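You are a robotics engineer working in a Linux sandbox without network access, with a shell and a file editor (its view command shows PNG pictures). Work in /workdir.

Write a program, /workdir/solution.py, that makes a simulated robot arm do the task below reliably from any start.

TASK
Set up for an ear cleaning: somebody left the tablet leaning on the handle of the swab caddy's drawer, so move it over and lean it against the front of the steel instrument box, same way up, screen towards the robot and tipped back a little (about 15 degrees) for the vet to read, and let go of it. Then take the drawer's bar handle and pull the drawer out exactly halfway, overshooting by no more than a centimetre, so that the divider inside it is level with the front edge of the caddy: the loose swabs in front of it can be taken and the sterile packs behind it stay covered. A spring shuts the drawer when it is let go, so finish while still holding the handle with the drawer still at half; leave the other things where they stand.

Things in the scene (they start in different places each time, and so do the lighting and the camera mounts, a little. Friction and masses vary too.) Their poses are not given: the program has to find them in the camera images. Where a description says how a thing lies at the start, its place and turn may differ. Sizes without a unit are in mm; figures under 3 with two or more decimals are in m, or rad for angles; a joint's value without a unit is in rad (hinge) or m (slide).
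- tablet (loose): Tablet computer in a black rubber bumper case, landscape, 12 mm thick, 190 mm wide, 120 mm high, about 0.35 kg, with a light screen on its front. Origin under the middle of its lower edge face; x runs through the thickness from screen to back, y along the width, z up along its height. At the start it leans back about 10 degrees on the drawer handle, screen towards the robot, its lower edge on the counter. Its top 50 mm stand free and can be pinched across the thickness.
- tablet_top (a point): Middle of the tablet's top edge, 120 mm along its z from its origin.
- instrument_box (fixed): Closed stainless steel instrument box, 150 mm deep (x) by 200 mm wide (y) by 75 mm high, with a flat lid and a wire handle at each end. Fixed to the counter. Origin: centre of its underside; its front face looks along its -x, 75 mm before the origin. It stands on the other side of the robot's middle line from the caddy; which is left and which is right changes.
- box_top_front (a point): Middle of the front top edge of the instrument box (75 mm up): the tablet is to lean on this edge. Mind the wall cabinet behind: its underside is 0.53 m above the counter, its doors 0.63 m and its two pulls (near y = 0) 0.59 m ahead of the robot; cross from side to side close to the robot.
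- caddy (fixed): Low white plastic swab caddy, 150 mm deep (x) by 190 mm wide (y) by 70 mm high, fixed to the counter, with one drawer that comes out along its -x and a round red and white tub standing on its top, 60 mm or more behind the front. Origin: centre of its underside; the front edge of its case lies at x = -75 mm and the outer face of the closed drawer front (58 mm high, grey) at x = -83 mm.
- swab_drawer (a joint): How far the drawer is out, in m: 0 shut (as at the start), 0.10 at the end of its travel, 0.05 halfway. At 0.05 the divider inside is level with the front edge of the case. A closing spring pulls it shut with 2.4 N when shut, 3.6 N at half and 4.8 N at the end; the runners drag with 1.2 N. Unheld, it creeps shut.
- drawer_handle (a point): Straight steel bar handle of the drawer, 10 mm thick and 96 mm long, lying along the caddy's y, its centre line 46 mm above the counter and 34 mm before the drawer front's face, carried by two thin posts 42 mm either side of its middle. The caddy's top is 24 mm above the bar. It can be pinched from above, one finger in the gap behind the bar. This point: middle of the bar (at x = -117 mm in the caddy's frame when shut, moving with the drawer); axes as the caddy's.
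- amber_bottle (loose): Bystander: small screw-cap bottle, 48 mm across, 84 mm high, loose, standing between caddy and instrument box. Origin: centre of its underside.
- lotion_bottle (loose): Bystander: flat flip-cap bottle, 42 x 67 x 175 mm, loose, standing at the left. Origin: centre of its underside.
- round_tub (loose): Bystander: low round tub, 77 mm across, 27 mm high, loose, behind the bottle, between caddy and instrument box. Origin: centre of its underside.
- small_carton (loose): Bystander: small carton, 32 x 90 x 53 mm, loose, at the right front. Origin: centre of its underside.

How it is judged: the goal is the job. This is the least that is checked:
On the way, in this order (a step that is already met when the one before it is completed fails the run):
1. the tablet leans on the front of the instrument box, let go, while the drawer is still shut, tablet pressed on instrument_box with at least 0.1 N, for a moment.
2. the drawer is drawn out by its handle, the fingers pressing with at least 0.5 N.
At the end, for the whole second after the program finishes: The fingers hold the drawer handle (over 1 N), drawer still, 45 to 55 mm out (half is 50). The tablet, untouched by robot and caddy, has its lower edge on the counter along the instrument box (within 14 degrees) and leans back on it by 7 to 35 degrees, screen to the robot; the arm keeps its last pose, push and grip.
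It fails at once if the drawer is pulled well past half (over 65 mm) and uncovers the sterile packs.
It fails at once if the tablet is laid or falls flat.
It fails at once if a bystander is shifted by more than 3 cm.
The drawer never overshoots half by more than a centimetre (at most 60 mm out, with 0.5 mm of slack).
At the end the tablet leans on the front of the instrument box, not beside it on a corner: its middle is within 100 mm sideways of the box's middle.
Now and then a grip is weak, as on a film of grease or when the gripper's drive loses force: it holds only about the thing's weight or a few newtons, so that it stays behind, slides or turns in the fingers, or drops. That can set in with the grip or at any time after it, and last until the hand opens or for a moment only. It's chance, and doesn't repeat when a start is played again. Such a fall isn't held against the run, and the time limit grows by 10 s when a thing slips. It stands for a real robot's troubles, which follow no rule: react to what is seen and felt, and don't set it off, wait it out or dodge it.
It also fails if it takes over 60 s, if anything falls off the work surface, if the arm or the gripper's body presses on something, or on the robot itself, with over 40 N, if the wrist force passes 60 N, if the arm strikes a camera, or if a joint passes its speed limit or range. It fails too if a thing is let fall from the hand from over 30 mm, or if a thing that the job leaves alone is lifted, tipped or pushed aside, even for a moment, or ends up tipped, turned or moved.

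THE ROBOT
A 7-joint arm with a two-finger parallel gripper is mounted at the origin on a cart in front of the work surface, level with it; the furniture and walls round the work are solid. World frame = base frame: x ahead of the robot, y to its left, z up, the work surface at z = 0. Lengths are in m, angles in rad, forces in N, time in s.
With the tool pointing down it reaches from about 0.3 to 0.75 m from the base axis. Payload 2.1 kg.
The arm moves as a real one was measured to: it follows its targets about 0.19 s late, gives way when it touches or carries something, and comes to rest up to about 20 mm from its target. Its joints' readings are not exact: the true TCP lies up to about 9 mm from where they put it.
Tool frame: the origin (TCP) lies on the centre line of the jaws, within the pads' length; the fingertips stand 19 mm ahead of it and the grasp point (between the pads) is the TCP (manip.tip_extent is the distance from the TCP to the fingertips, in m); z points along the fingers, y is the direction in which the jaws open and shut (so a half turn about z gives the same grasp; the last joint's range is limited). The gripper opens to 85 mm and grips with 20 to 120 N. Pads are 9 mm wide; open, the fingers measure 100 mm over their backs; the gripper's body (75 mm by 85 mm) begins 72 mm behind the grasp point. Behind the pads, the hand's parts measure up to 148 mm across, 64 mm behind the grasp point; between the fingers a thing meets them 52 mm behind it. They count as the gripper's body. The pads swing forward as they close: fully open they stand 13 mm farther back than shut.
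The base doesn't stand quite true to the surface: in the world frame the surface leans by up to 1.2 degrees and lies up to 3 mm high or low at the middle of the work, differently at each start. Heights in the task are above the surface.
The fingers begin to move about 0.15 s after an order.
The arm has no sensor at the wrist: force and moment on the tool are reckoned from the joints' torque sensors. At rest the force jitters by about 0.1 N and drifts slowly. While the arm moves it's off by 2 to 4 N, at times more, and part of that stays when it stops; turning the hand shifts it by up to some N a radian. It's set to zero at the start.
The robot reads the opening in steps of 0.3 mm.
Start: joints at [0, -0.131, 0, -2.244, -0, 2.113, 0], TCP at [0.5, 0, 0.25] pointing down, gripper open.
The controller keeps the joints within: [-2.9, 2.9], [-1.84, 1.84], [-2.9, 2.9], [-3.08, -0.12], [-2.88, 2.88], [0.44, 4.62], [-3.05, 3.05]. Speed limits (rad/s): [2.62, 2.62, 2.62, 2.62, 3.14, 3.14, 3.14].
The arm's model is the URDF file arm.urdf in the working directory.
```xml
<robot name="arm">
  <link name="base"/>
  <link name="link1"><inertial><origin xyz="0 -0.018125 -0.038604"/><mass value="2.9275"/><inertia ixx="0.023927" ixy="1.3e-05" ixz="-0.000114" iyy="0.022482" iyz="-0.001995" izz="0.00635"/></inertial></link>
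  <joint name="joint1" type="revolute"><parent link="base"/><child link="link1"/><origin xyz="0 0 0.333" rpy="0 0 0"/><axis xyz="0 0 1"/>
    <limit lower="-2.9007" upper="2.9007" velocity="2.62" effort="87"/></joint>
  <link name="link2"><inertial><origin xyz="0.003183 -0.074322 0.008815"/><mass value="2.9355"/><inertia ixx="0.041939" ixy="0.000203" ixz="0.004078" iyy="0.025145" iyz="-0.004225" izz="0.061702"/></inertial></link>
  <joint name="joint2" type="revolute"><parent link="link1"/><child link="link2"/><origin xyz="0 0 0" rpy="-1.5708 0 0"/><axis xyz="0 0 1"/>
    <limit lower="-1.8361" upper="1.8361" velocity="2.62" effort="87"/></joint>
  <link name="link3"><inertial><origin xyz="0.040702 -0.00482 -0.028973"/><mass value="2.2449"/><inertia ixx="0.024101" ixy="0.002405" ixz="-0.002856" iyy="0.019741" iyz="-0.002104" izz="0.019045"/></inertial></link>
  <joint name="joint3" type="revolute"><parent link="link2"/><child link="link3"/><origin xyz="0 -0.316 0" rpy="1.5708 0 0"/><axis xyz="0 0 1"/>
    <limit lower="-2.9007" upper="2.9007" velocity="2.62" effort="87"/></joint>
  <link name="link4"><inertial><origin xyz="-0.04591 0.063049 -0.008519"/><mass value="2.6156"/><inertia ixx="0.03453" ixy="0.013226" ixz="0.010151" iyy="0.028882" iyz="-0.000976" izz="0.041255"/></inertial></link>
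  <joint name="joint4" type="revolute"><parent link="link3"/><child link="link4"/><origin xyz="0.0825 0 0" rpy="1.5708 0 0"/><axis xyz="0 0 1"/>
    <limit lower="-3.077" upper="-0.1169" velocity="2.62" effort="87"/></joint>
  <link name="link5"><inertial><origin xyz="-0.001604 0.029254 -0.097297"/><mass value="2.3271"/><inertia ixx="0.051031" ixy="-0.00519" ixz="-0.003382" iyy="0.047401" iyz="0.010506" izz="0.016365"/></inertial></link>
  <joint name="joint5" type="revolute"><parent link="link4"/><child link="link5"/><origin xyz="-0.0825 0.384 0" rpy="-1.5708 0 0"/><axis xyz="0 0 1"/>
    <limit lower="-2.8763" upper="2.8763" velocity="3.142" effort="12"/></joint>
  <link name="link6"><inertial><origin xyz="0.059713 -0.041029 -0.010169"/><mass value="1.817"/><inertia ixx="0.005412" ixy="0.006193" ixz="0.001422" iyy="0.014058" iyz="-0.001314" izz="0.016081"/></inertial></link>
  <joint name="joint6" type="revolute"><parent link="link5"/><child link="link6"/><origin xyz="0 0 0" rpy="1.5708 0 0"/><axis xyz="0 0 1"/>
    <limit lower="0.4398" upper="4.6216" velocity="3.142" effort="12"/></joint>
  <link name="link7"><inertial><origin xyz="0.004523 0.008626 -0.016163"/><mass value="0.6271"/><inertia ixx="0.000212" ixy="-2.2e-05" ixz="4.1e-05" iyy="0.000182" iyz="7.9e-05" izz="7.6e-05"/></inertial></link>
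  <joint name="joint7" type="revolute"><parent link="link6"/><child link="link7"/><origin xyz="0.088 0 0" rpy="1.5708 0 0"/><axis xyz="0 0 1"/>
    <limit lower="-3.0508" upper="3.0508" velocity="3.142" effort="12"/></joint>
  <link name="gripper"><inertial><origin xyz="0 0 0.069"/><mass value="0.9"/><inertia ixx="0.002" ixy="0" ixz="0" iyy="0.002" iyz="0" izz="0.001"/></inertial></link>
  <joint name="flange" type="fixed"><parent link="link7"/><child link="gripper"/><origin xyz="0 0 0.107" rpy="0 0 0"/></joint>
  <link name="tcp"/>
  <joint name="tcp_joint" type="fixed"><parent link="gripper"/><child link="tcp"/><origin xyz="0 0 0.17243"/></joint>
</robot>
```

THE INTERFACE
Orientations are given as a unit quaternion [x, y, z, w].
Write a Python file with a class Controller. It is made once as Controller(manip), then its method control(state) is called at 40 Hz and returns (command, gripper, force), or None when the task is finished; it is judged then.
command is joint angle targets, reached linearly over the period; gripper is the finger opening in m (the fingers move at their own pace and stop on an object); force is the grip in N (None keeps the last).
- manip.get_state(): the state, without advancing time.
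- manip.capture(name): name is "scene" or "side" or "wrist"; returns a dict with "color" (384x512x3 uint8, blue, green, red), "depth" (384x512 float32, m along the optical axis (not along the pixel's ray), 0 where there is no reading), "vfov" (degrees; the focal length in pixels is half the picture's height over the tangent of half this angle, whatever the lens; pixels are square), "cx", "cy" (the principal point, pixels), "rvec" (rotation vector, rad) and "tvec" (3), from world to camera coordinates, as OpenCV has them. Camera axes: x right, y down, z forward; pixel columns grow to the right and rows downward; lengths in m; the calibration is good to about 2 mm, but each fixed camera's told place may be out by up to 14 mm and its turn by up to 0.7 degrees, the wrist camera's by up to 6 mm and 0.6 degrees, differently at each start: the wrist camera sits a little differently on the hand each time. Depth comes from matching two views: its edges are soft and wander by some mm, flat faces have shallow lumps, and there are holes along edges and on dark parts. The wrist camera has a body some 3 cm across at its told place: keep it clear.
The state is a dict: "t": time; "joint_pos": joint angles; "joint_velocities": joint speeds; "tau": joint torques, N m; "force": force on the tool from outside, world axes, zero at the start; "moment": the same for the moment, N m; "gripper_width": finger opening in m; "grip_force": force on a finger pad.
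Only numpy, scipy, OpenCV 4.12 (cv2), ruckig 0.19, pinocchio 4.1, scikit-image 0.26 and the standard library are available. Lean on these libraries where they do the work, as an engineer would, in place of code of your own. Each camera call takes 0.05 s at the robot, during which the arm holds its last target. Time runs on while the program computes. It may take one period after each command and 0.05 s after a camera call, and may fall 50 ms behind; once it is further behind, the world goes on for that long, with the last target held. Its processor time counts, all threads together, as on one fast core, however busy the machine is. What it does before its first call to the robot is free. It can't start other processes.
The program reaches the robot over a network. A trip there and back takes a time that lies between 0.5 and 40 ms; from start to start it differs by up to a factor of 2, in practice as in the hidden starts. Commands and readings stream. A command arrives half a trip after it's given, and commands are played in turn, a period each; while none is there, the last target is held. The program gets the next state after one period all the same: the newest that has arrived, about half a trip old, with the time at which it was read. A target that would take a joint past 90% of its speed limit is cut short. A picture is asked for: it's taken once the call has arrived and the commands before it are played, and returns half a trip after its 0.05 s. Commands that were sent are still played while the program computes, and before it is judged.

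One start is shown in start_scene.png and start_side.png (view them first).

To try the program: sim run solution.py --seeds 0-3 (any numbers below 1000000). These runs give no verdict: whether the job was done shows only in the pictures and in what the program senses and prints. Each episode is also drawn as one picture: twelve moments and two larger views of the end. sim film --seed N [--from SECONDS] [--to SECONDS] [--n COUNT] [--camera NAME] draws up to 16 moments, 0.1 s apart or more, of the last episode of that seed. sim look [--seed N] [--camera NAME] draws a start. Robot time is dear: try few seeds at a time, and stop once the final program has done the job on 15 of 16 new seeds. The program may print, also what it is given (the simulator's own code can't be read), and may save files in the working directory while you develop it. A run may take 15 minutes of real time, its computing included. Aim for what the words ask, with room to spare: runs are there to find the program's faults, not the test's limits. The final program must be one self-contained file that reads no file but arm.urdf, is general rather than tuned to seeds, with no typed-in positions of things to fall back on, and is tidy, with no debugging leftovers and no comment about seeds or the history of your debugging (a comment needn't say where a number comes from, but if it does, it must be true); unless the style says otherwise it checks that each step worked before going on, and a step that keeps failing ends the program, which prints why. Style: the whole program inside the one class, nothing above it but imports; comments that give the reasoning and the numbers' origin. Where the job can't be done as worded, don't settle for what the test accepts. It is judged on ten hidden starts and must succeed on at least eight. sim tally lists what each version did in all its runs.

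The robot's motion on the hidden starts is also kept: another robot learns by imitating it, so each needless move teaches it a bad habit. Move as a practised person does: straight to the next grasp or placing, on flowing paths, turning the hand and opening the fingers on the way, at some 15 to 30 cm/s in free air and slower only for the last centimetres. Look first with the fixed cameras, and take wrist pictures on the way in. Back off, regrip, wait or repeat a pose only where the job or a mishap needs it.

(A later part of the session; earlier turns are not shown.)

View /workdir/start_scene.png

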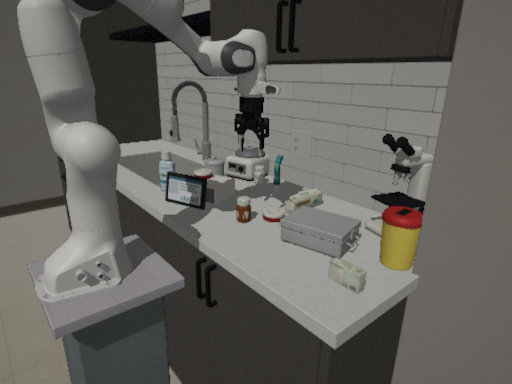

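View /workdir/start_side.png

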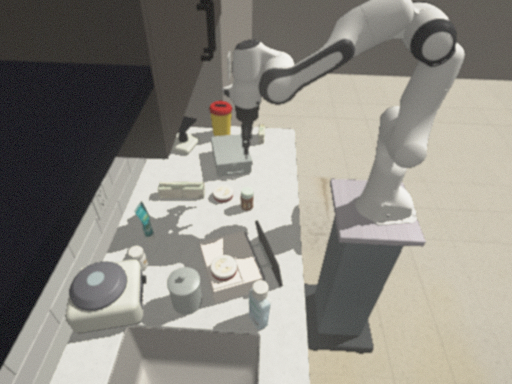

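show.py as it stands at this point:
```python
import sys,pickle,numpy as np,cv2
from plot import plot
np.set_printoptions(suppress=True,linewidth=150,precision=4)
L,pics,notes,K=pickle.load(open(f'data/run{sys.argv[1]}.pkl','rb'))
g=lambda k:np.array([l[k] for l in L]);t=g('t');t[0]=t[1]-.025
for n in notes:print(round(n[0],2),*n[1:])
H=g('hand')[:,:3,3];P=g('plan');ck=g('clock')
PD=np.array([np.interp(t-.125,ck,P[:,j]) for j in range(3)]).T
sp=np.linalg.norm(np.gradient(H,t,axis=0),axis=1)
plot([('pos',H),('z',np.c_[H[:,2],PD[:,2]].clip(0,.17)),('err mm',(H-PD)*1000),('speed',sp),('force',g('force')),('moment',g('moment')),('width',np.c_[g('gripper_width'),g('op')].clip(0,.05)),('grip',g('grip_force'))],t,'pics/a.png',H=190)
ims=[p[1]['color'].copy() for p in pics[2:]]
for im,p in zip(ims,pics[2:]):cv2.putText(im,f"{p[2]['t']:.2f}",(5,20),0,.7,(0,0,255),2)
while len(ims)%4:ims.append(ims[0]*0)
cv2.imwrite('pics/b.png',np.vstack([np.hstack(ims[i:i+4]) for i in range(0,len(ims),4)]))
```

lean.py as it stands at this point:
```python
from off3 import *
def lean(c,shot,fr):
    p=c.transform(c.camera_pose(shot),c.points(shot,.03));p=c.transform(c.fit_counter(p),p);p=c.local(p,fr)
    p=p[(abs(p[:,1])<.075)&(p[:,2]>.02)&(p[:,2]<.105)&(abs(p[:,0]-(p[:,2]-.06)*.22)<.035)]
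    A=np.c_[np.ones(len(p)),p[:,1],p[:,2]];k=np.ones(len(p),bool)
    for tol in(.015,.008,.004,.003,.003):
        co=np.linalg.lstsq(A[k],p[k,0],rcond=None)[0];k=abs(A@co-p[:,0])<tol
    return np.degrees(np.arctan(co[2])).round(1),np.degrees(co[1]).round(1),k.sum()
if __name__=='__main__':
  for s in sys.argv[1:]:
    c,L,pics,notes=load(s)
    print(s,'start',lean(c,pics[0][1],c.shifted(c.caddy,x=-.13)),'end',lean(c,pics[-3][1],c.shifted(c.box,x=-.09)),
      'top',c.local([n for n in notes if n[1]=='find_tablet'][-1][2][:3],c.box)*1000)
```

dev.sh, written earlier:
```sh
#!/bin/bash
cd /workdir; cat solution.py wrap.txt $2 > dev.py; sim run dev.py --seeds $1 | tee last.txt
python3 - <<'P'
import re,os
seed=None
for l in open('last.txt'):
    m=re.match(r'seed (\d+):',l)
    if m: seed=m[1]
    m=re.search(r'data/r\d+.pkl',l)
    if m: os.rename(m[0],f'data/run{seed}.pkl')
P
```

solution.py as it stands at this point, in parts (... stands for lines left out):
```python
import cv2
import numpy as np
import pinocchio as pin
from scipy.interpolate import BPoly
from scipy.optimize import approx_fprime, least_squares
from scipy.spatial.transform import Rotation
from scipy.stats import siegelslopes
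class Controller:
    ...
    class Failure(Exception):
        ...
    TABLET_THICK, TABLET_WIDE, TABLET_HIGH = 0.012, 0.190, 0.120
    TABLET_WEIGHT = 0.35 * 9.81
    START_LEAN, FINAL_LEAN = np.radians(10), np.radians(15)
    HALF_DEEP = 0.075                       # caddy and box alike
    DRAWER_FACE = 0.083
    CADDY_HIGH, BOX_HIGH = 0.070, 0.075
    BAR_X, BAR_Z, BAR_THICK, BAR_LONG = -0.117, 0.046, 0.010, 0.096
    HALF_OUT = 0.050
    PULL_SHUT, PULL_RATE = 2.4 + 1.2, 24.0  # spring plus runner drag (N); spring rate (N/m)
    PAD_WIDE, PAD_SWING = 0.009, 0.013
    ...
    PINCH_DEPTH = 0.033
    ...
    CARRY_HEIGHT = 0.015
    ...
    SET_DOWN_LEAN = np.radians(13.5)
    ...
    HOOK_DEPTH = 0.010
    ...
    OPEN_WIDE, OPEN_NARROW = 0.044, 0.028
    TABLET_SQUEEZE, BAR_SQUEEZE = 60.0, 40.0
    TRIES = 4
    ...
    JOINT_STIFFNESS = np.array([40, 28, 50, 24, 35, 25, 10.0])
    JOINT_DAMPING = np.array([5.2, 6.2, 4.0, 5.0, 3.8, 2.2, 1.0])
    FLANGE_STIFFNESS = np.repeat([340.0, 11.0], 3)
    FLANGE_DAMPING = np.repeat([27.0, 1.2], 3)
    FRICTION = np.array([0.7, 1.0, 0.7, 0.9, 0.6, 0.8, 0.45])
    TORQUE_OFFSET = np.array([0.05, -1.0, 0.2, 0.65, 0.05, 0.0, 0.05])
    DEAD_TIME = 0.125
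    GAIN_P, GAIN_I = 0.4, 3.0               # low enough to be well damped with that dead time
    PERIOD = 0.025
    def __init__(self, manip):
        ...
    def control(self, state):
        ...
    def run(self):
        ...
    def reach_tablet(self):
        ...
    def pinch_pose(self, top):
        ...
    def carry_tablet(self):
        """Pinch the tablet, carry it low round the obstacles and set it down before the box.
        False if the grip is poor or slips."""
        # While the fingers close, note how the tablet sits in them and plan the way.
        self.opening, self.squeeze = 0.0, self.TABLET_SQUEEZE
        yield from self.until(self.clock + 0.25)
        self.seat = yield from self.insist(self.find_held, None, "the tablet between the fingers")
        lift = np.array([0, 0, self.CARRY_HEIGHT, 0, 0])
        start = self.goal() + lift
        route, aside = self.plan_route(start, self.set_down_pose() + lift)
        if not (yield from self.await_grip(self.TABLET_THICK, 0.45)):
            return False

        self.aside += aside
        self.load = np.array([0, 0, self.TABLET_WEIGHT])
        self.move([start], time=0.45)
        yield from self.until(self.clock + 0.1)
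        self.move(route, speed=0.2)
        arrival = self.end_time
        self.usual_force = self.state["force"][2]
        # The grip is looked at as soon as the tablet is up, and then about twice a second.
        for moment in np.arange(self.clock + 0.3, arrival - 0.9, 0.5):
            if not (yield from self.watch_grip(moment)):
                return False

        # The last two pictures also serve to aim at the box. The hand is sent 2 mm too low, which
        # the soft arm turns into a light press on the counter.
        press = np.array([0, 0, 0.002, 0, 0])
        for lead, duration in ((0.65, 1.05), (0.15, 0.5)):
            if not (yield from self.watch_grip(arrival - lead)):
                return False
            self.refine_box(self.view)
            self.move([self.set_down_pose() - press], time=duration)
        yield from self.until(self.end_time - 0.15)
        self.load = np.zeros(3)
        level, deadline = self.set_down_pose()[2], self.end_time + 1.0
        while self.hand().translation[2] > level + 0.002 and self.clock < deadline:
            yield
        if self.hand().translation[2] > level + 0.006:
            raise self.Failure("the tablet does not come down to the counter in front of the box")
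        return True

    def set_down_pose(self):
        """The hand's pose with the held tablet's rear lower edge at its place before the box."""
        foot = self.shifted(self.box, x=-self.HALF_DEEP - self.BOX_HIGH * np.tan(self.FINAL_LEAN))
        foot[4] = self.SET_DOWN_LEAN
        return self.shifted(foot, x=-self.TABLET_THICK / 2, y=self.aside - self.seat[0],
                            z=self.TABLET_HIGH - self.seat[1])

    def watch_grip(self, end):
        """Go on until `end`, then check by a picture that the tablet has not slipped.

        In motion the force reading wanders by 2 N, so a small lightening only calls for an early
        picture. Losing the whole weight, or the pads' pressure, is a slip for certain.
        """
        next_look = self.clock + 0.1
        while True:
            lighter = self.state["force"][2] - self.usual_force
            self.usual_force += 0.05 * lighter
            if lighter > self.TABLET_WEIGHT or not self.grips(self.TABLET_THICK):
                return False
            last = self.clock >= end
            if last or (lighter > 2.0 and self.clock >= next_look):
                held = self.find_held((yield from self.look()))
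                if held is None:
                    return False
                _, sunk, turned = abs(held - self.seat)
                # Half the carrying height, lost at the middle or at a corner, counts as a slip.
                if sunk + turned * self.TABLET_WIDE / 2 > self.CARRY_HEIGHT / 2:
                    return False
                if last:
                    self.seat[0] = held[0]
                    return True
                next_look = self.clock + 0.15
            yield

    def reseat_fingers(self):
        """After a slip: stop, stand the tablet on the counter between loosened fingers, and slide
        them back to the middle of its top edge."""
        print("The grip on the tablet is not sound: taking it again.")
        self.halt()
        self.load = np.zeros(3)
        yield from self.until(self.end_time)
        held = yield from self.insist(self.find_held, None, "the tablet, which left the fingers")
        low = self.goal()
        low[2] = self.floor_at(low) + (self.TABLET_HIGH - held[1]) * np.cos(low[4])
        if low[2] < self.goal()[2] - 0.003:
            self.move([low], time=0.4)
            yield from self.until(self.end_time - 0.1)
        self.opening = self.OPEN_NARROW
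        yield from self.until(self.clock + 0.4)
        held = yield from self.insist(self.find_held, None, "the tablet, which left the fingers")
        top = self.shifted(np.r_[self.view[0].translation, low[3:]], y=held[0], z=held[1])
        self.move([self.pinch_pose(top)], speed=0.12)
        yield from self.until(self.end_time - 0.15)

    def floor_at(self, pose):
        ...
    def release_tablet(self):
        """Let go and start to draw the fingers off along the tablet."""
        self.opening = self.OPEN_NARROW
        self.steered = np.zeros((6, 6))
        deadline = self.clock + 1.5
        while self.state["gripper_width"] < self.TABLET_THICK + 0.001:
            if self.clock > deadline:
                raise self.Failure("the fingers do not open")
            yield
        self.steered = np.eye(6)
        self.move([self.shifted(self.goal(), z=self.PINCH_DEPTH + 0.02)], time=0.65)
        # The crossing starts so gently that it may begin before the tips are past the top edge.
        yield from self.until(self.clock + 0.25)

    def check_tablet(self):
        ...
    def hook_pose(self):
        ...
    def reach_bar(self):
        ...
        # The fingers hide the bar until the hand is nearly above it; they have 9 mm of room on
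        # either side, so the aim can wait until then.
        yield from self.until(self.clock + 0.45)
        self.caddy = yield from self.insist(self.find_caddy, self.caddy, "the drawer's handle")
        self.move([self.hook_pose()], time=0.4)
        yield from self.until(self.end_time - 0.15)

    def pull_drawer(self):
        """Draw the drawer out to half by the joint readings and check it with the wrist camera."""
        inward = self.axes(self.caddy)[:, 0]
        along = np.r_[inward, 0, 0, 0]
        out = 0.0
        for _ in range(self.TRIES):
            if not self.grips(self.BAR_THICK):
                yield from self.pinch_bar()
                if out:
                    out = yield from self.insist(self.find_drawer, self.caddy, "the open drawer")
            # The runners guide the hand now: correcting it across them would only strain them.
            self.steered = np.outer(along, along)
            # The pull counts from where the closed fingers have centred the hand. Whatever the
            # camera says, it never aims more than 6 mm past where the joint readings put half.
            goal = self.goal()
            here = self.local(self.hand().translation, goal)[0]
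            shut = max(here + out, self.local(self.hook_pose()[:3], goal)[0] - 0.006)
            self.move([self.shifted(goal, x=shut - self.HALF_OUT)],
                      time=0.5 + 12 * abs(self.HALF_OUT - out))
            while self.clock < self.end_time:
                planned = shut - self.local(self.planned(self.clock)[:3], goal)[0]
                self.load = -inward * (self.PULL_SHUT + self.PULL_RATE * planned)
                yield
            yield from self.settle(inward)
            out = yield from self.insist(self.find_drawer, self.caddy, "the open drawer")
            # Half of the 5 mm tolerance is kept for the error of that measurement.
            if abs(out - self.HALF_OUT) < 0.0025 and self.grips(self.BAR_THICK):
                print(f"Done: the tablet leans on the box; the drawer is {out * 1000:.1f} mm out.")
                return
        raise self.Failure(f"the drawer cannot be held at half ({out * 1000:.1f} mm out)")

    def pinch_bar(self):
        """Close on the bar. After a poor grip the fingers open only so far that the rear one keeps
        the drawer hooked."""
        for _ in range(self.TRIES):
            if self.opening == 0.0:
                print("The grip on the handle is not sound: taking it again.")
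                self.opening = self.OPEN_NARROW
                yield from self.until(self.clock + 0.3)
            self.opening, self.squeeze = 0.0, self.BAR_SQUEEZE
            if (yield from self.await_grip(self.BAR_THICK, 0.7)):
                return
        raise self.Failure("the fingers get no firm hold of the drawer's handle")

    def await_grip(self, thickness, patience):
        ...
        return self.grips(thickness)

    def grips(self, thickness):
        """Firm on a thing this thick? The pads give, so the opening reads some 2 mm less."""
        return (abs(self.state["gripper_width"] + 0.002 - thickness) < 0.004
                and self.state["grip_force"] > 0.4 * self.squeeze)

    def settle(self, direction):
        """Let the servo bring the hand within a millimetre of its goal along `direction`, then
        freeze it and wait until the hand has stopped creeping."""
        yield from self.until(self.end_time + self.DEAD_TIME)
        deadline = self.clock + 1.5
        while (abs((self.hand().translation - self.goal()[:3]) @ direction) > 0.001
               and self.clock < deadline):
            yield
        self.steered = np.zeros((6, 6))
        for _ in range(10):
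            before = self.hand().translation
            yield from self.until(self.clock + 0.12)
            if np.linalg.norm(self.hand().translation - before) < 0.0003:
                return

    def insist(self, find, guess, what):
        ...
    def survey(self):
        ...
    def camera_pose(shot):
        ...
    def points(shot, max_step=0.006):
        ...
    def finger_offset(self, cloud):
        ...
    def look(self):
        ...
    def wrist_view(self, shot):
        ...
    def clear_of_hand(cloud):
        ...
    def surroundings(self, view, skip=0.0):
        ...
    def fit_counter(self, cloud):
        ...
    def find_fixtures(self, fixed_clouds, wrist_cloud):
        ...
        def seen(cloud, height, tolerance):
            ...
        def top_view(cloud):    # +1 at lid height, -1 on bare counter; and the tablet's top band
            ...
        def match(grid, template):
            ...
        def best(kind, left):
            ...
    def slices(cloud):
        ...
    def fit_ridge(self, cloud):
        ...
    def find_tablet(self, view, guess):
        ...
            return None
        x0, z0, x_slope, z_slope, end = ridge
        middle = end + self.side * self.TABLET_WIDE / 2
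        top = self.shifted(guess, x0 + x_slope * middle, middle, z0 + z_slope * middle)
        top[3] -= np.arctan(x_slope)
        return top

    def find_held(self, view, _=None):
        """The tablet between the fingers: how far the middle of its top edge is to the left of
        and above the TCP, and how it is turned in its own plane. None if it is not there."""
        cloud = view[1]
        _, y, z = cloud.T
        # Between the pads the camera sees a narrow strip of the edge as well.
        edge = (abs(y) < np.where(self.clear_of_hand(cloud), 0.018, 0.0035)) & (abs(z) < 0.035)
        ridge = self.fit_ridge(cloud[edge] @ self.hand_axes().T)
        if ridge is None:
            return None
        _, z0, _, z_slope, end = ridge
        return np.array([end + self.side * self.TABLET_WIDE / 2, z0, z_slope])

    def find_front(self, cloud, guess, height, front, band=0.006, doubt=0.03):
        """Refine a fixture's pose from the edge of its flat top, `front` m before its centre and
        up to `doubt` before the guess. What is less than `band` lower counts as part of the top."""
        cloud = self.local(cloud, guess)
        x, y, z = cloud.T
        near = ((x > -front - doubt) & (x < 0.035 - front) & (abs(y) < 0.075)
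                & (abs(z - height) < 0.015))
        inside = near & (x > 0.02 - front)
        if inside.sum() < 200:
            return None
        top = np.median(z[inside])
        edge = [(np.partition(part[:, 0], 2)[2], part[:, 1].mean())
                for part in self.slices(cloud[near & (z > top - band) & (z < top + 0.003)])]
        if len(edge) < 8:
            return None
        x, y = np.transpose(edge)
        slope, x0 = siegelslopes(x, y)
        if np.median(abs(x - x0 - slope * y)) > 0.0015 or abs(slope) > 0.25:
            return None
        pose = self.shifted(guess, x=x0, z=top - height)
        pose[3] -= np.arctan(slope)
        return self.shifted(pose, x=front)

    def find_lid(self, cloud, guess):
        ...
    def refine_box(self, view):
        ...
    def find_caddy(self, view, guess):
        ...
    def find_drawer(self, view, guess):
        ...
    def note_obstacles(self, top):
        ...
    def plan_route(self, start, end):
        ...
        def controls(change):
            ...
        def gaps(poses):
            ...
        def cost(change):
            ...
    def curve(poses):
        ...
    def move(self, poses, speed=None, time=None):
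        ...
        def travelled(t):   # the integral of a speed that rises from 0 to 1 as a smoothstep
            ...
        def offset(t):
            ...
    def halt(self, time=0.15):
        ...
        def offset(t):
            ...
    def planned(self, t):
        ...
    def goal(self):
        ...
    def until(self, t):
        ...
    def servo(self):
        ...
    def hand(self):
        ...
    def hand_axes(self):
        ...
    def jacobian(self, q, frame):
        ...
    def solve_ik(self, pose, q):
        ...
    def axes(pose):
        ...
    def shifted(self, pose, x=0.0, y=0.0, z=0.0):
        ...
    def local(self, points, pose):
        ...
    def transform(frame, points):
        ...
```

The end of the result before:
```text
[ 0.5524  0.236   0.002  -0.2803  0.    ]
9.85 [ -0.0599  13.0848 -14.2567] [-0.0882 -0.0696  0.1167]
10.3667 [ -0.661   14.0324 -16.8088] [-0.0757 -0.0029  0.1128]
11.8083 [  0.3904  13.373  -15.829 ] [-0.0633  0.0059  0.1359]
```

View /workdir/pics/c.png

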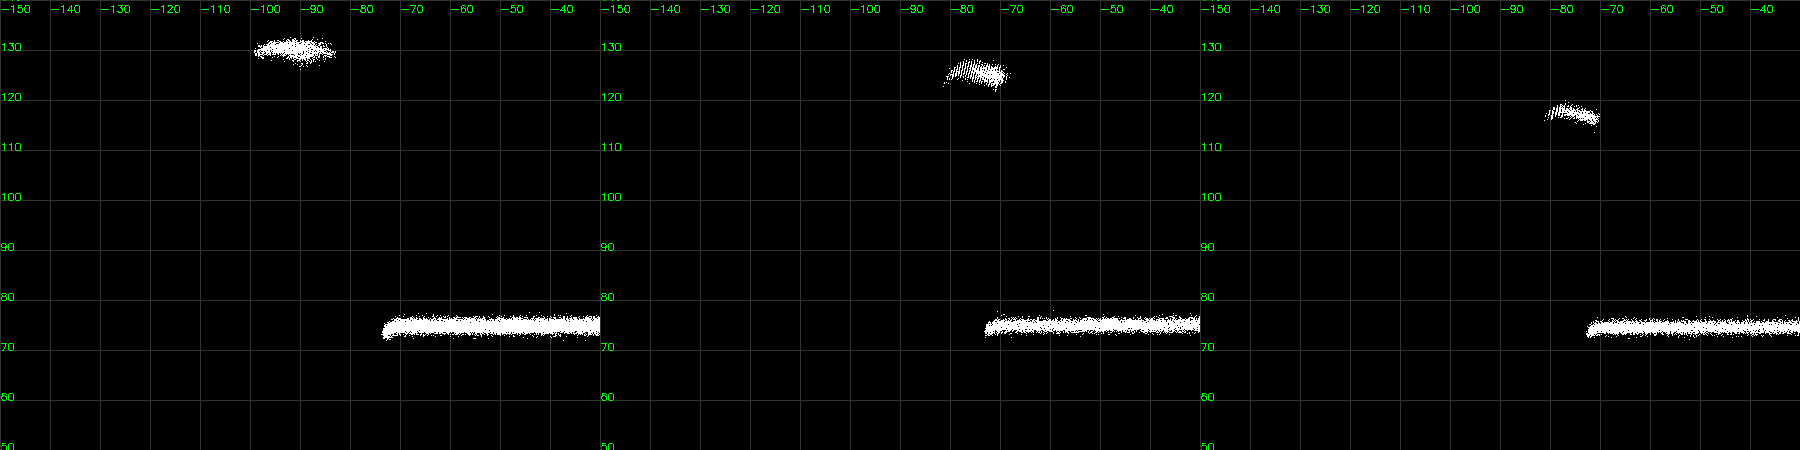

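```bash
cd /workdir; python3 - <<'E'
s=open('solution.py').read()
def rep(a,b):
    global s
    assert s.count(a)==1,(s.count(a),a)
    s=s.replace(a,b)
def block(a,b,new):
    global s
    i=s.index(a);j=s.index(b,i);s=s[:i]+new+s[j:]
block('    def find_held','    def find_front','''    def find_held(self, view, _guess=None):
        """How the tablet sits between the fingers, or None if it is not there: how far the middle
        of its top edge is to the left of and above the TCP, how it is turned in its own plane,
        and how it is skewed across the narrow pads."""
        cloud = view[1] @ self.hand_axes().T
        x, _, z = cloud.T
        edge = self.clear_of_hand(view[1]) & (abs(x) < 0.02) & (abs(z) < 0.035)
        ridge = self.fit_ridge(cloud[edge])
        if ridge is None or abs(ridge[4]) < 0.05:
            # It has slid away from the camera: add the strip that shows between the pads.
            ridge = self.fit_ridge(cloud[edge | ((abs(x) < 0.0035) & (abs(z) < 0.035))])
        if ridge is None:
            return None
        _, z0, x_slope, z_slope, end = ridge
        return np.array([end + self.side * self.TABLET_WIDE / 2, z0, z_slope, -x_slope])

''')
rep('_, sunk, turned = abs(held - self.seat)','sunk, turned = abs(held - self.seat)[1:3]')
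rep('''                    self.seat[0] = held[0]
''','''                    # Height and turn stay as at the pinch, so that slow creep adds up.
                    self.seat[[0, 3]] = held[[0, 3]]
''')
block('        return self.shifted(foot','    def watch_grip','''        left, up, _, skew = self.seat
        pose = self.shifted(foot, -self.TABLET_THICK / 2, self.aside - left, self.TABLET_HIGH - up)
        pose[3] -= skew
        return pose

''')
block('        yield from self.until(self.end_time - 0.15)\n        self.load','    def set_down_pose','''        yield from self.touch_down()
        return True

    def touch_down(self):
        """Hand the weight over to the counter, and wait until the hand is down or feels it push."""
        yield from self.until(self.end_time - 0.15)
        self.load = np.zeros(3)
        level, deadline = self.set_down_pose()[2], self.end_time + 1.0
        while (self.hand().translation[2] > level + 0.002 and self.clock < deadline
               and self.state["force"][2] < self.usual_force + 1.5 * self.TABLET_WEIGHT):
            yield
        if self.hand().translation[2] > level + 0.01:
            raise self.Failure("the tablet does not come down to the counter in front of the box")

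''')
block('    def pull_drawer','    def pinch_bar','''    def pull_drawer(self):
        """Draw the drawer out to half by the joint readings and check it with the wrist camera."""
        yield from self.pinch_bar()
        out = 0.0
        for _ in range(self.TRIES):
            yield from self.pull_to_half(out)
            if not self.grips(self.BAR_THICK):
                yield from self.pinch_bar()
                yield from self.come_to_rest()
            out = yield from self.insist(self.find_drawer, self.caddy, "the open drawer")
            # Half of the 5 mm tolerance is kept for the error of that measurement.
            if abs(out - self.HALF_OUT) < 0.0025 and self.grips(self.BAR_THICK):
                print(f"Done: the tablet leans on the box; the drawer is {out * 1000:.1f} mm out.")
                return
        raise self.Failure(f"the drawer cannot be held at half ({out * 1000:.1f} mm out)")

    def pull_to_half(self, out):
        """Move the drawer to half from `out`, where it is now."""
        # The runners guide the hand: correcting it across them would only strain them.
        goal = self.goal()
        along = np.r_[self.axes(goal)[:, 0], 0, 0, 0]
        self.steered = np.outer(along, along)
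        # The pull counts from where the closed fingers have centred the hand. Whatever the
        # camera says, it never aims more than 6 mm past where the joint readings put half.
        shut = max(self.local(self.hand().translation, goal)[0] + out,
                   self.local(self.hook_pose()[:3], goal)[0] - 0.006)
        half = self.shifted(goal, x=shut - self.HALF_OUT)
        self.move([half], time=0.5 + 12 * abs(self.HALF_OUT - out))
        while self.clock < self.end_time + self.DEAD_TIME:
            planned = shut - self.local(self.planned(self.clock)[:3], goal)[0]
            self.load = -along[:3] * (self.PULL_SHUT + self.PULL_RATE * planned)
            yield
        deadline = self.clock + 1.5
        while abs(self.local(self.hand().translation, half)[0]) > 0.0015 and self.clock < deadline:
            yield
        yield from self.come_to_rest()

''')
block('    def settle','        self.steered = np.zeros','''    def come_to_rest(self):
        """Freeze the servo, as it will be once the program ends, and wait for the hand to stop."""
''')
open('solution.py','w').write(s)
E
(cat fake.txt; echo 'WHEN={1:2.3,3:0.0};HIDE={1}') > f2.txt; ./dev.sh 4 f2.txt; python3 show.py 4; python3 lean.py 4; cp pics/a.png pics/c.png
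(cat fake.txt; echo 'WHEN={1:1.3};HIDE=set()') > f3.txt; ./dev.sh 7 f3.txt; python3 show.py 7; python3 lean.py 7
```

View /workdir/pics/c.png

```text
seed 4: ran (15.27 s, 0.16 s of it while the program computed)
  peaks (forces smoothed over 0.04 s; joint_speed as a share of its limit): {'wrist_N': 9.58, 'joint_speed': 0.33}
  printed:
    fake slip 5.34
    The grip on the tablet is not sound: taking it again.
    fake slip 11.59
    The grip on the handle is not sound: taking it again.
    Done: the tablet leans on the box; the drawer is 51.4 mm out.
    data/r364061.pkl
seed 4 drawn, picture: /workdir/pics/film_20_4.png
1 run
0.0 find_lid [ 0.5929 -0.1836 -0.     -0.2064  0.    ]
1.57 find_tablet [ 0.488   0.2127  0.121  -0.2077  0.1745]
2.12 find_tablet [ 0.4879  0.2142  0.1211 -0.1996  0.1745]
2.88 find_held [ 0.0015  0.0121  0.0153 -0.0015]
3.45 find_held [0.001  0.0118 0.015  0.0012]
3.97 find_held [0.001  0.0118 0.0146 0.0007]
4.46 find_held [0.0014 0.0119 0.0151 0.0031]
4.95 find_held [0.0011 0.0118 0.0142 0.0005]
5.39 find_held [ 0.0015  0.0118  0.0143 -0.0001]
5.39 find_lid [ 0.5894 -0.1822 -0.0016 -0.197   0.    ]
5.76 find_held [ 0.0029 -0.0056 -0.0107  0.0475]
6.0 find_held [ 0.0048 -0.0077 -0.0141  0.0514]
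6.49 find_held [ 0.0071 -0.0012 -0.0147  0.0417]
7.18 find_held [ 0.0028  0.0158 -0.0133  0.0442]
7.38 find_held [ 0.0028  0.0157 -0.0109  0.0329]
7.38 find_lid [ 0.5907 -0.1837 -0.0025 -0.2145  0.    ]
7.74 find_held [ 0.0028  0.0156 -0.0127  0.0287]
7.74 find_lid [ 0.5914 -0.1843 -0.0028 -0.2205  0.    ]
9.08 find_tablet [ 0.5198 -0.1728  0.1145 -0.2065  0.2618]
10.75 find_caddy [ 0.5945  0.1693  0.0023 -0.2063  0.    ]
13.69 find_drawer 0.05136449657745319
4 start (np.float64(10.4), np.float64(-1.4), np.int64(338)) end (np.float64(13.9), np.float64(-1.2), np.int64(722)) top [-71.5514  -4.431  117.071 ]
seed 7: ran (17.08 s, 0.11 s of it while the program computed)
  peaks (forces smoothed over 0.04 s; joint_speed as a share of its limit): {'wrist_N': 11.77, 'joint_speed': 0.38}
  printed:
    The grip on the tablet is not sound: taking it again.
    The grip on the tablet is not sound: taking it again.
    Done: the tablet leans on the box; the drawer is 51.0 mm out.
    data/r366833.pkl
seed 7 drawn, picture: /workdir/pics/film_21_7.png
1 run
0.0 find_lid [ 0.5216  0.2104 -0.0001  0.1936  0.    ]
1.97 find_tablet [ 0.4175 -0.2114  0.1194 -0.6278  0.1745]
2.53 find_tablet [ 0.4162 -0.2132  0.1181 -0.623   0.1745]
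3.27 find_held [ 0.0013  0.0126 -0.021  -0.0033]
3.94 find_held [-0.0001  0.0005 -0.0261  0.0103]
4.73 find_held [-0.0011  0.0007 -0.0249  0.0028]
5.42 find_held [ 0.0002  0.0147 -0.0272  0.0036]
5.89 find_held [ 0.0003  0.0124 -0.0258  0.0057]
6.68 find_held [-0.0001  0.0124 -0.0248  0.0118]
7.38 find_held [ 0.0003  0.0123 -0.0249 -0.0074]
7.89 find_held [ 0.0004  0.0121 -0.0259  0.0012]
8.41 find_held [-0.0001  0.0123 -0.0283  0.0075]
8.9 find_held [-0.      0.0123 -0.0272  0.005 ]
9.39 find_held [ 0.0003  0.0122 -0.0266 -0.0051]
9.76 find_held [-0.0005  0.0122 -0.027   0.0071]
9.76 find_lid [0.5189 0.2101 0.0008 0.1967 0.    ]
10.25 find_held [ 0.0003  0.0121 -0.0262 -0.001 ]
10.25 find_lid [0.5209 0.2117 0.0014 0.2127 0.    ]
11.47 find_tablet [0.4503 0.1917 0.1192 0.2075 0.2618]
13.33 find_caddy [ 0.5131 -0.2735 -0.0006 -0.6132  0.    ]
15.53 find_drawer 0.050976226148741324
7 start (np.float64(9.9), np.float64(0.0), np.int64(35)) end (np.float64(12.2), np.float64(-0.7), np.int64(548)) top [-70.9337  -4.6487 118.3097]
```

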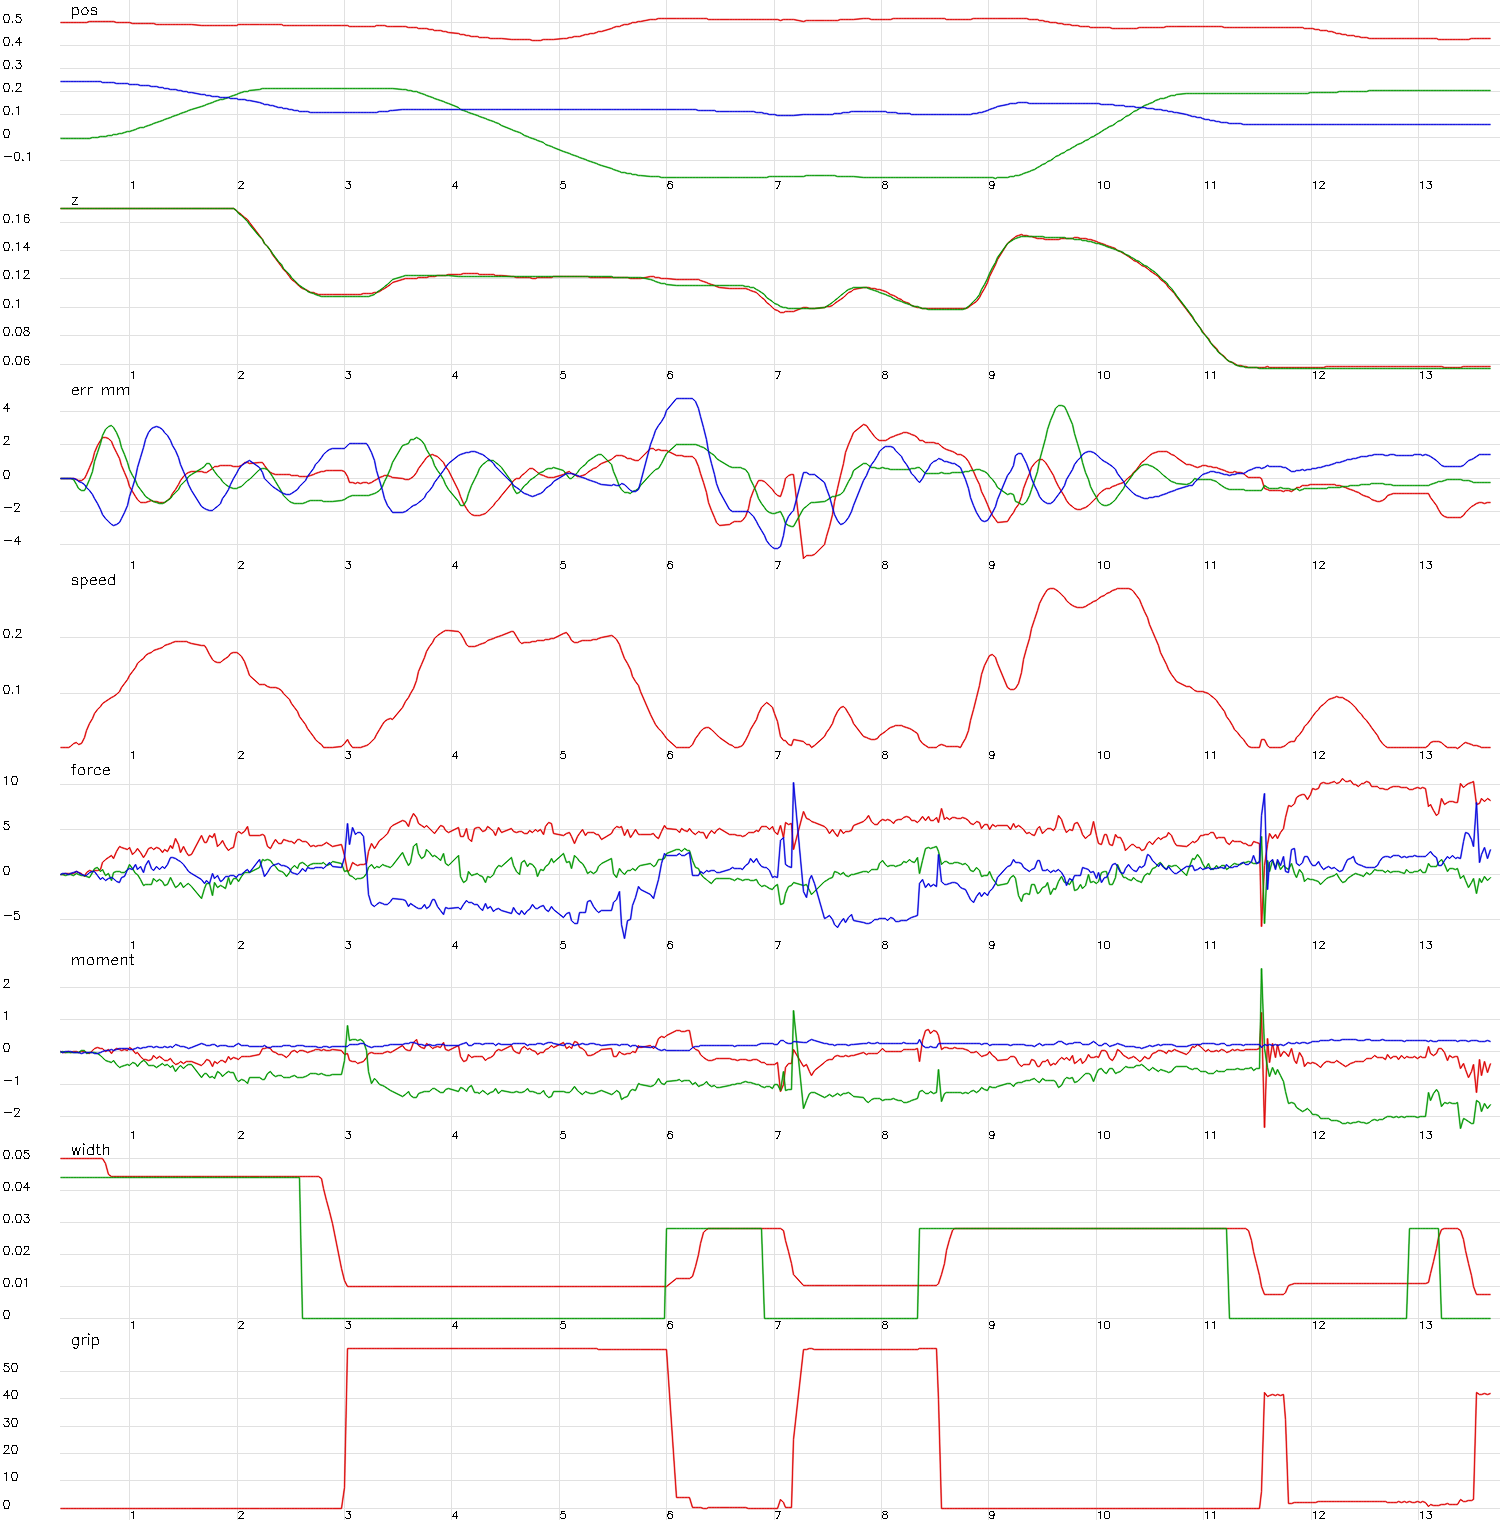

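View /workdir/pics/a.png

```bash
cd /workdir; python3 - <<'E'
import pickle
L=pickle.load(open('data/run7.pkl','rb'))[0]
for l in L:
    if 3.2<l['t']<6.2: print(round(l['t'],2),l['force'].round(1),round(l['grip_force'],1),round(l['gripper_width']*1000,1),l['op'],round(l['hand'][2,3]*1000,1))
E
```

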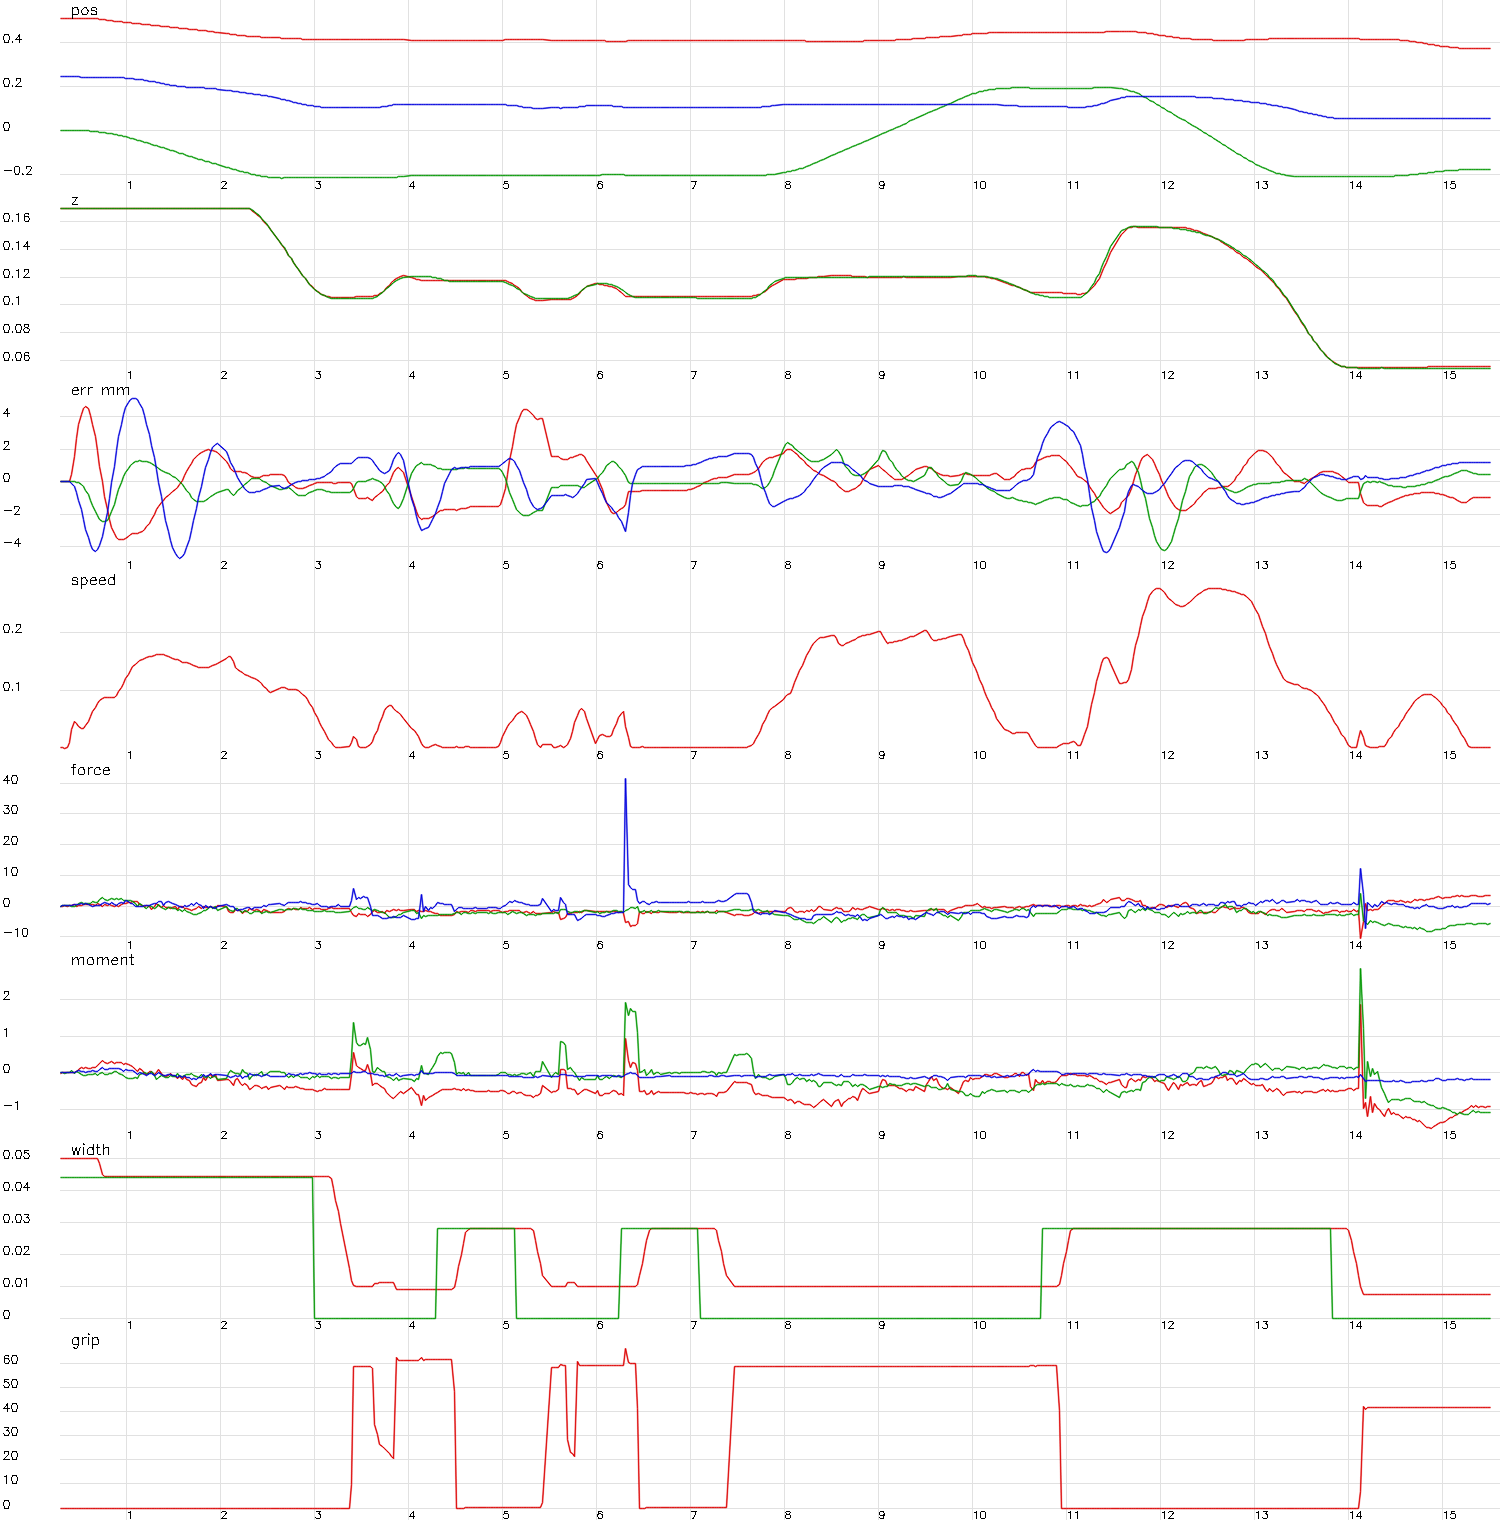

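```text
3.23 [-0.8 -2.  -0. ] 0.0 36.8 0.0 105.4
3.25 [-0.7 -2.   0.4] 0.0 33.1 0.0 105.4
3.27 [-0.8 -2.  -0.1] 0.0 29.5 0.0 105.4
3.37 [-0.7 -1.9 -0.1] 0.0 15.5 0.0 105.4
3.39 [-2.2 -1.1  1.9] 9.9 11.9 0.0 105.4
3.42 [-3.1 -0.6  5.7] 58.5 10.0 0.0 105.6
3.44 [-3.3 -0.2  2. ] 58.5 9.7 0.0 105.8
3.47 [-2.6 -0.8  2.9] 58.6 9.7 0.0 105.8
3.49 [-2.7 -0.9  2.6] 58.5 9.7 0.0 105.8
3.52 [-2.8 -1.1  3. ] 58.6 9.7 0.0 105.8
3.54 [-2.9 -1.1  2.9] 58.6 9.7 0.0 105.8
3.57 [-3.5 -0.5  2.8] 58.8 9.7 0.0 105.8
3.59 [-2.7 -1.2 -0.1] 58.4 9.7 0.0 105.9
3.62 [-1.7 -1.3 -3.1] 57.9 9.7 0.0 106.1
3.64 [-1.6 -1.2 -3. ] 34.5 10.6 0.0 106.4
3.67 [-2.2 -1.5 -3.2] 30.5 10.6 0.0 107.1
3.69 [-2.1 -1.6 -3.5] 26.4 10.9 0.0 108.0
3.72 [-1.9 -2.2 -4. ] 25.6 10.9 0.0 109.2
3.74 [-2.3 -2.2 -4.2] 24.7 10.9 0.0 110.7
3.77 [-1.6 -2.9 -4. ] 23.6 10.9 0.0 112.4
3.79 [-1.7 -3.6 -3.9] 22.6 10.9 0.0 114.2
3.82 [-1.5 -3.8 -3.6] 21.5 10.9 0.0 116.0
3.84 [-1.3 -3.8 -3.4] 20.6 10.9 0.0 117.7
3.87 [-1.5 -3.4 -3.9] 62.3 8.8 0.0 119.1
3.89 [-1.2 -2.9 -3.8] 61.2 8.8 0.0 120.1
3.92 [-1.6 -2.6 -3.7] 61.1 8.8 0.0 120.7
3.94 [-1.4 -2.3 -3.2] 61.1 8.8 0.0 121.0
4.03 [-1.3 -1.4 -4.3] 61.1 8.8 0.0 119.8
4.06 [-1.2 -1.6 -4.3] 61.1 8.8 0.0 119.2
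4.08 [-1.8 -2.3 -4.1] 61.1 8.8 0.0 118.7
4.11 [-1.4 -2.2 -4. ] 61.1 8.8 0.0 118.2
4.13 [-1.7 -4.1  3.8] 62.3 8.8 0.0 117.8
4.16 [-1.8 -3.  -1.7] 61.3 8.8 0.0 117.9
4.18 [-1.5 -3.5 -0.3] 61.6 8.8 0.0 117.8
4.21 [-1.6 -3.  -1.6] 61.5 8.8 0.0 117.8
4.23 [-1.9 -3.1 -0.6] 61.5 8.8 0.0 117.9
4.26 [-2.2 -2.9 -0.7] 61.5 8.8 0.0 117.8
4.28 [-2.3 -3.1  0.1] 61.6 8.8 0.0 117.8
4.31 [-2.6 -3.2  1.2] 61.7 8.8 0.028 117.8
4.33 [-3.  -2.9  0.8] 61.6 8.8 0.028 117.8
4.36 [-3.1 -2.8  0.7] 61.6 8.8 0.028 117.8
4.38 [-3.2 -2.8  0.5] 61.6 8.8 0.028 117.8
4.41 [-3.2 -2.8  0.5] 61.6 8.8 0.028 117.8
4.43 [-3.1 -2.7  0.6] 61.6 8.8 0.028 117.8
4.46 [-3.  -2.8  0.4] 61.6 8.8 0.028 117.8
4.48 [-2.7 -2.4 -1.9] 48.2 9.4 0.028 117.8
4.51 [-1.6 -2.1 -1.3] 0.0 12.5 0.028 117.7
4.53 [-2.  -2.2 -0.5] 0.0 16.1 0.028 117.7
4.56 [-1.9 -2.6 -0.6] 0.0 19.8 0.028 117.7
4.58 [-1.9 -2.  -0.8] 0.0 23.4 0.028 117.7
4.61 [-1.6 -2.2 -0.7] 0.2 26.8 0.028 117.7
4.63 [-2.  -2.3 -0.7] 0.0 27.7 0.028 117.8
4.66 [-1.5 -2.4 -0.8] 0.1 28.0 0.028 117.8
4.68 [-1.4 -2.1 -0.8] 0.1 28.0 0.028 117.8
4.71 [-1.6 -2.5 -0.6] 0.1 28.0 0.028 117.8
4.73 [-1.6 -2.  -0.7] 0.1 28.0 0.028 117.8
4.83 [-1.6 -2.2 -0.8] 0.1 28.0 0.028 117.8
4.85 [-1.5 -2.3 -0.6] 0.1 28.0 0.028 117.8
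4.88 [-1.7 -2.2 -0.6] 0.1 28.0 0.028 117.8
4.9 [-1.5 -2.3 -0.6] 0.1 28.0 0.028 117.8
4.92 [-1.6 -2.4 -0.6] 0.1 28.0 0.028 117.8
4.95 [-1.5 -2.2 -0.7] 0.1 28.0 0.028 117.8
4.97 [-1.9 -2.1 -0.6] 0.1 28.0 0.028 117.8
5.0 [-2.  -2.1 -0.1] 0.1 28.0 0.028 117.7
5.03 [-1.8 -2.2  0.3] 0.1 28.0 0.028 117.5
5.05 [-1.7 -2.7  0.9] 0.1 28.0 0.028 117.1
5.08 [-1.6 -2.4  1.4] 0.1 28.0 0.028 116.4
5.1 [-1.6 -1.9  1.3] 0.2 28.0 0.028 115.5
5.12 [-1.6 -2.1  1.7] 0.2 28.0 0.028 114.4
5.15 [-1.5 -2.4  1.6] 0.2 28.0 0.0 113.0
5.17 [-1.6 -2.2  1.3] 0.2 28.0 0.0 111.5
5.2 [-2.  -2.3  1. ] 0.2 28.0 0.0 109.9
5.22 [-2.  -2.5  0.7] 0.2 28.0 0.0 108.4
5.25 [-1.9 -3.   0.5] 0.2 28.0 0.0 106.9
5.28 [-2.1 -2.7  0.5] 0.2 28.0 0.0 105.7
5.3 [-2.3 -2.8  0.2] 0.2 28.0 0.0 104.6
5.33 [-1.9 -2.9  0.1] 0.3 27.4 0.0 103.8
5.35 [-2.5 -3.   0. ] 0.1 24.3 0.0 103.3
5.38 [-2.5 -2.8  0. ] 0.1 20.7 0.0 103.1
5.4 [-2.3 -2.6  0.5] 0.1 17.0 0.0 103.1
5.42 [-2.5 -2.5  2.4] 2.1 13.4 0.0 103.1
5.52 [-2.2 -2.3 -1.7] 58.4 9.7 0.0 103.9
5.54 [-1.9 -2.4 -1.3] 58.4 9.7 0.0 103.9
5.57 [-2.  -2.2 -1.3] 58.3 9.7 0.0 103.9
5.59 [-2.2 -2.3 -1.5] 58.4 9.7 0.0 103.9
5.62 [-4.3 -1.1  2.8] 59.3 9.7 0.0 103.9
5.64 [-4.  -1.1  1.2] 59.2 9.7 0.0 103.9
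5.67 [-3.8 -1.2  0.4] 59.0 9.7 0.0 103.9
5.69 [-2.3 -1.9 -2.7] 28.3 10.9 0.0 104.0
5.72 [-2.5 -2.1 -2.8] 23.1 11.2 0.0 104.2
5.74 [-2.2 -2.2 -2.7] 22.6 11.2 0.0 104.8
5.77 [-2.1 -1.8 -2.8] 21.3 11.2 0.0 105.7
5.79 [-2.2 -1.8 -4.6] 60.9 9.7 0.0 107.0
5.82 [-1.8 -2.  -4.5] 59.0 9.7 0.0 108.5
5.84 [-2.  -1.8 -4.1] 59.0 9.7 0.0 110.2
5.87 [-1.4 -1.6 -3.2] 59.0 9.7 0.0 111.9
5.89 [-1.5 -1.6 -2.8] 59.0 9.7 0.0 113.3
5.98 [-1.8 -2.2 -2.8] 59.1 9.7 0.0 115.3
6.01 [-1.8 -1.9 -3.2] 59.1 9.7 0.0 115.1
6.03 [-1.6 -2.5 -3. ] 59.1 9.7 0.0 114.8
6.06 [-1.8 -2.2 -3.5] 59.1 9.7 0.0 114.5
6.08 [-1.9 -1.9 -3.5] 59.1 9.7 0.0 114.1
6.11 [-1.9 -1.9 -3.1] 59.1 9.7 0.0 113.9
6.13 [-1.7 -1.9 -2.8] 59.1 9.7 0.0 113.6
6.16 [-1.9 -1.8 -2.4] 59.1 9.7 0.0 113.1
6.18 [-1.9 -1.4 -2.4] 59.1 9.7 0.0 112.5
```

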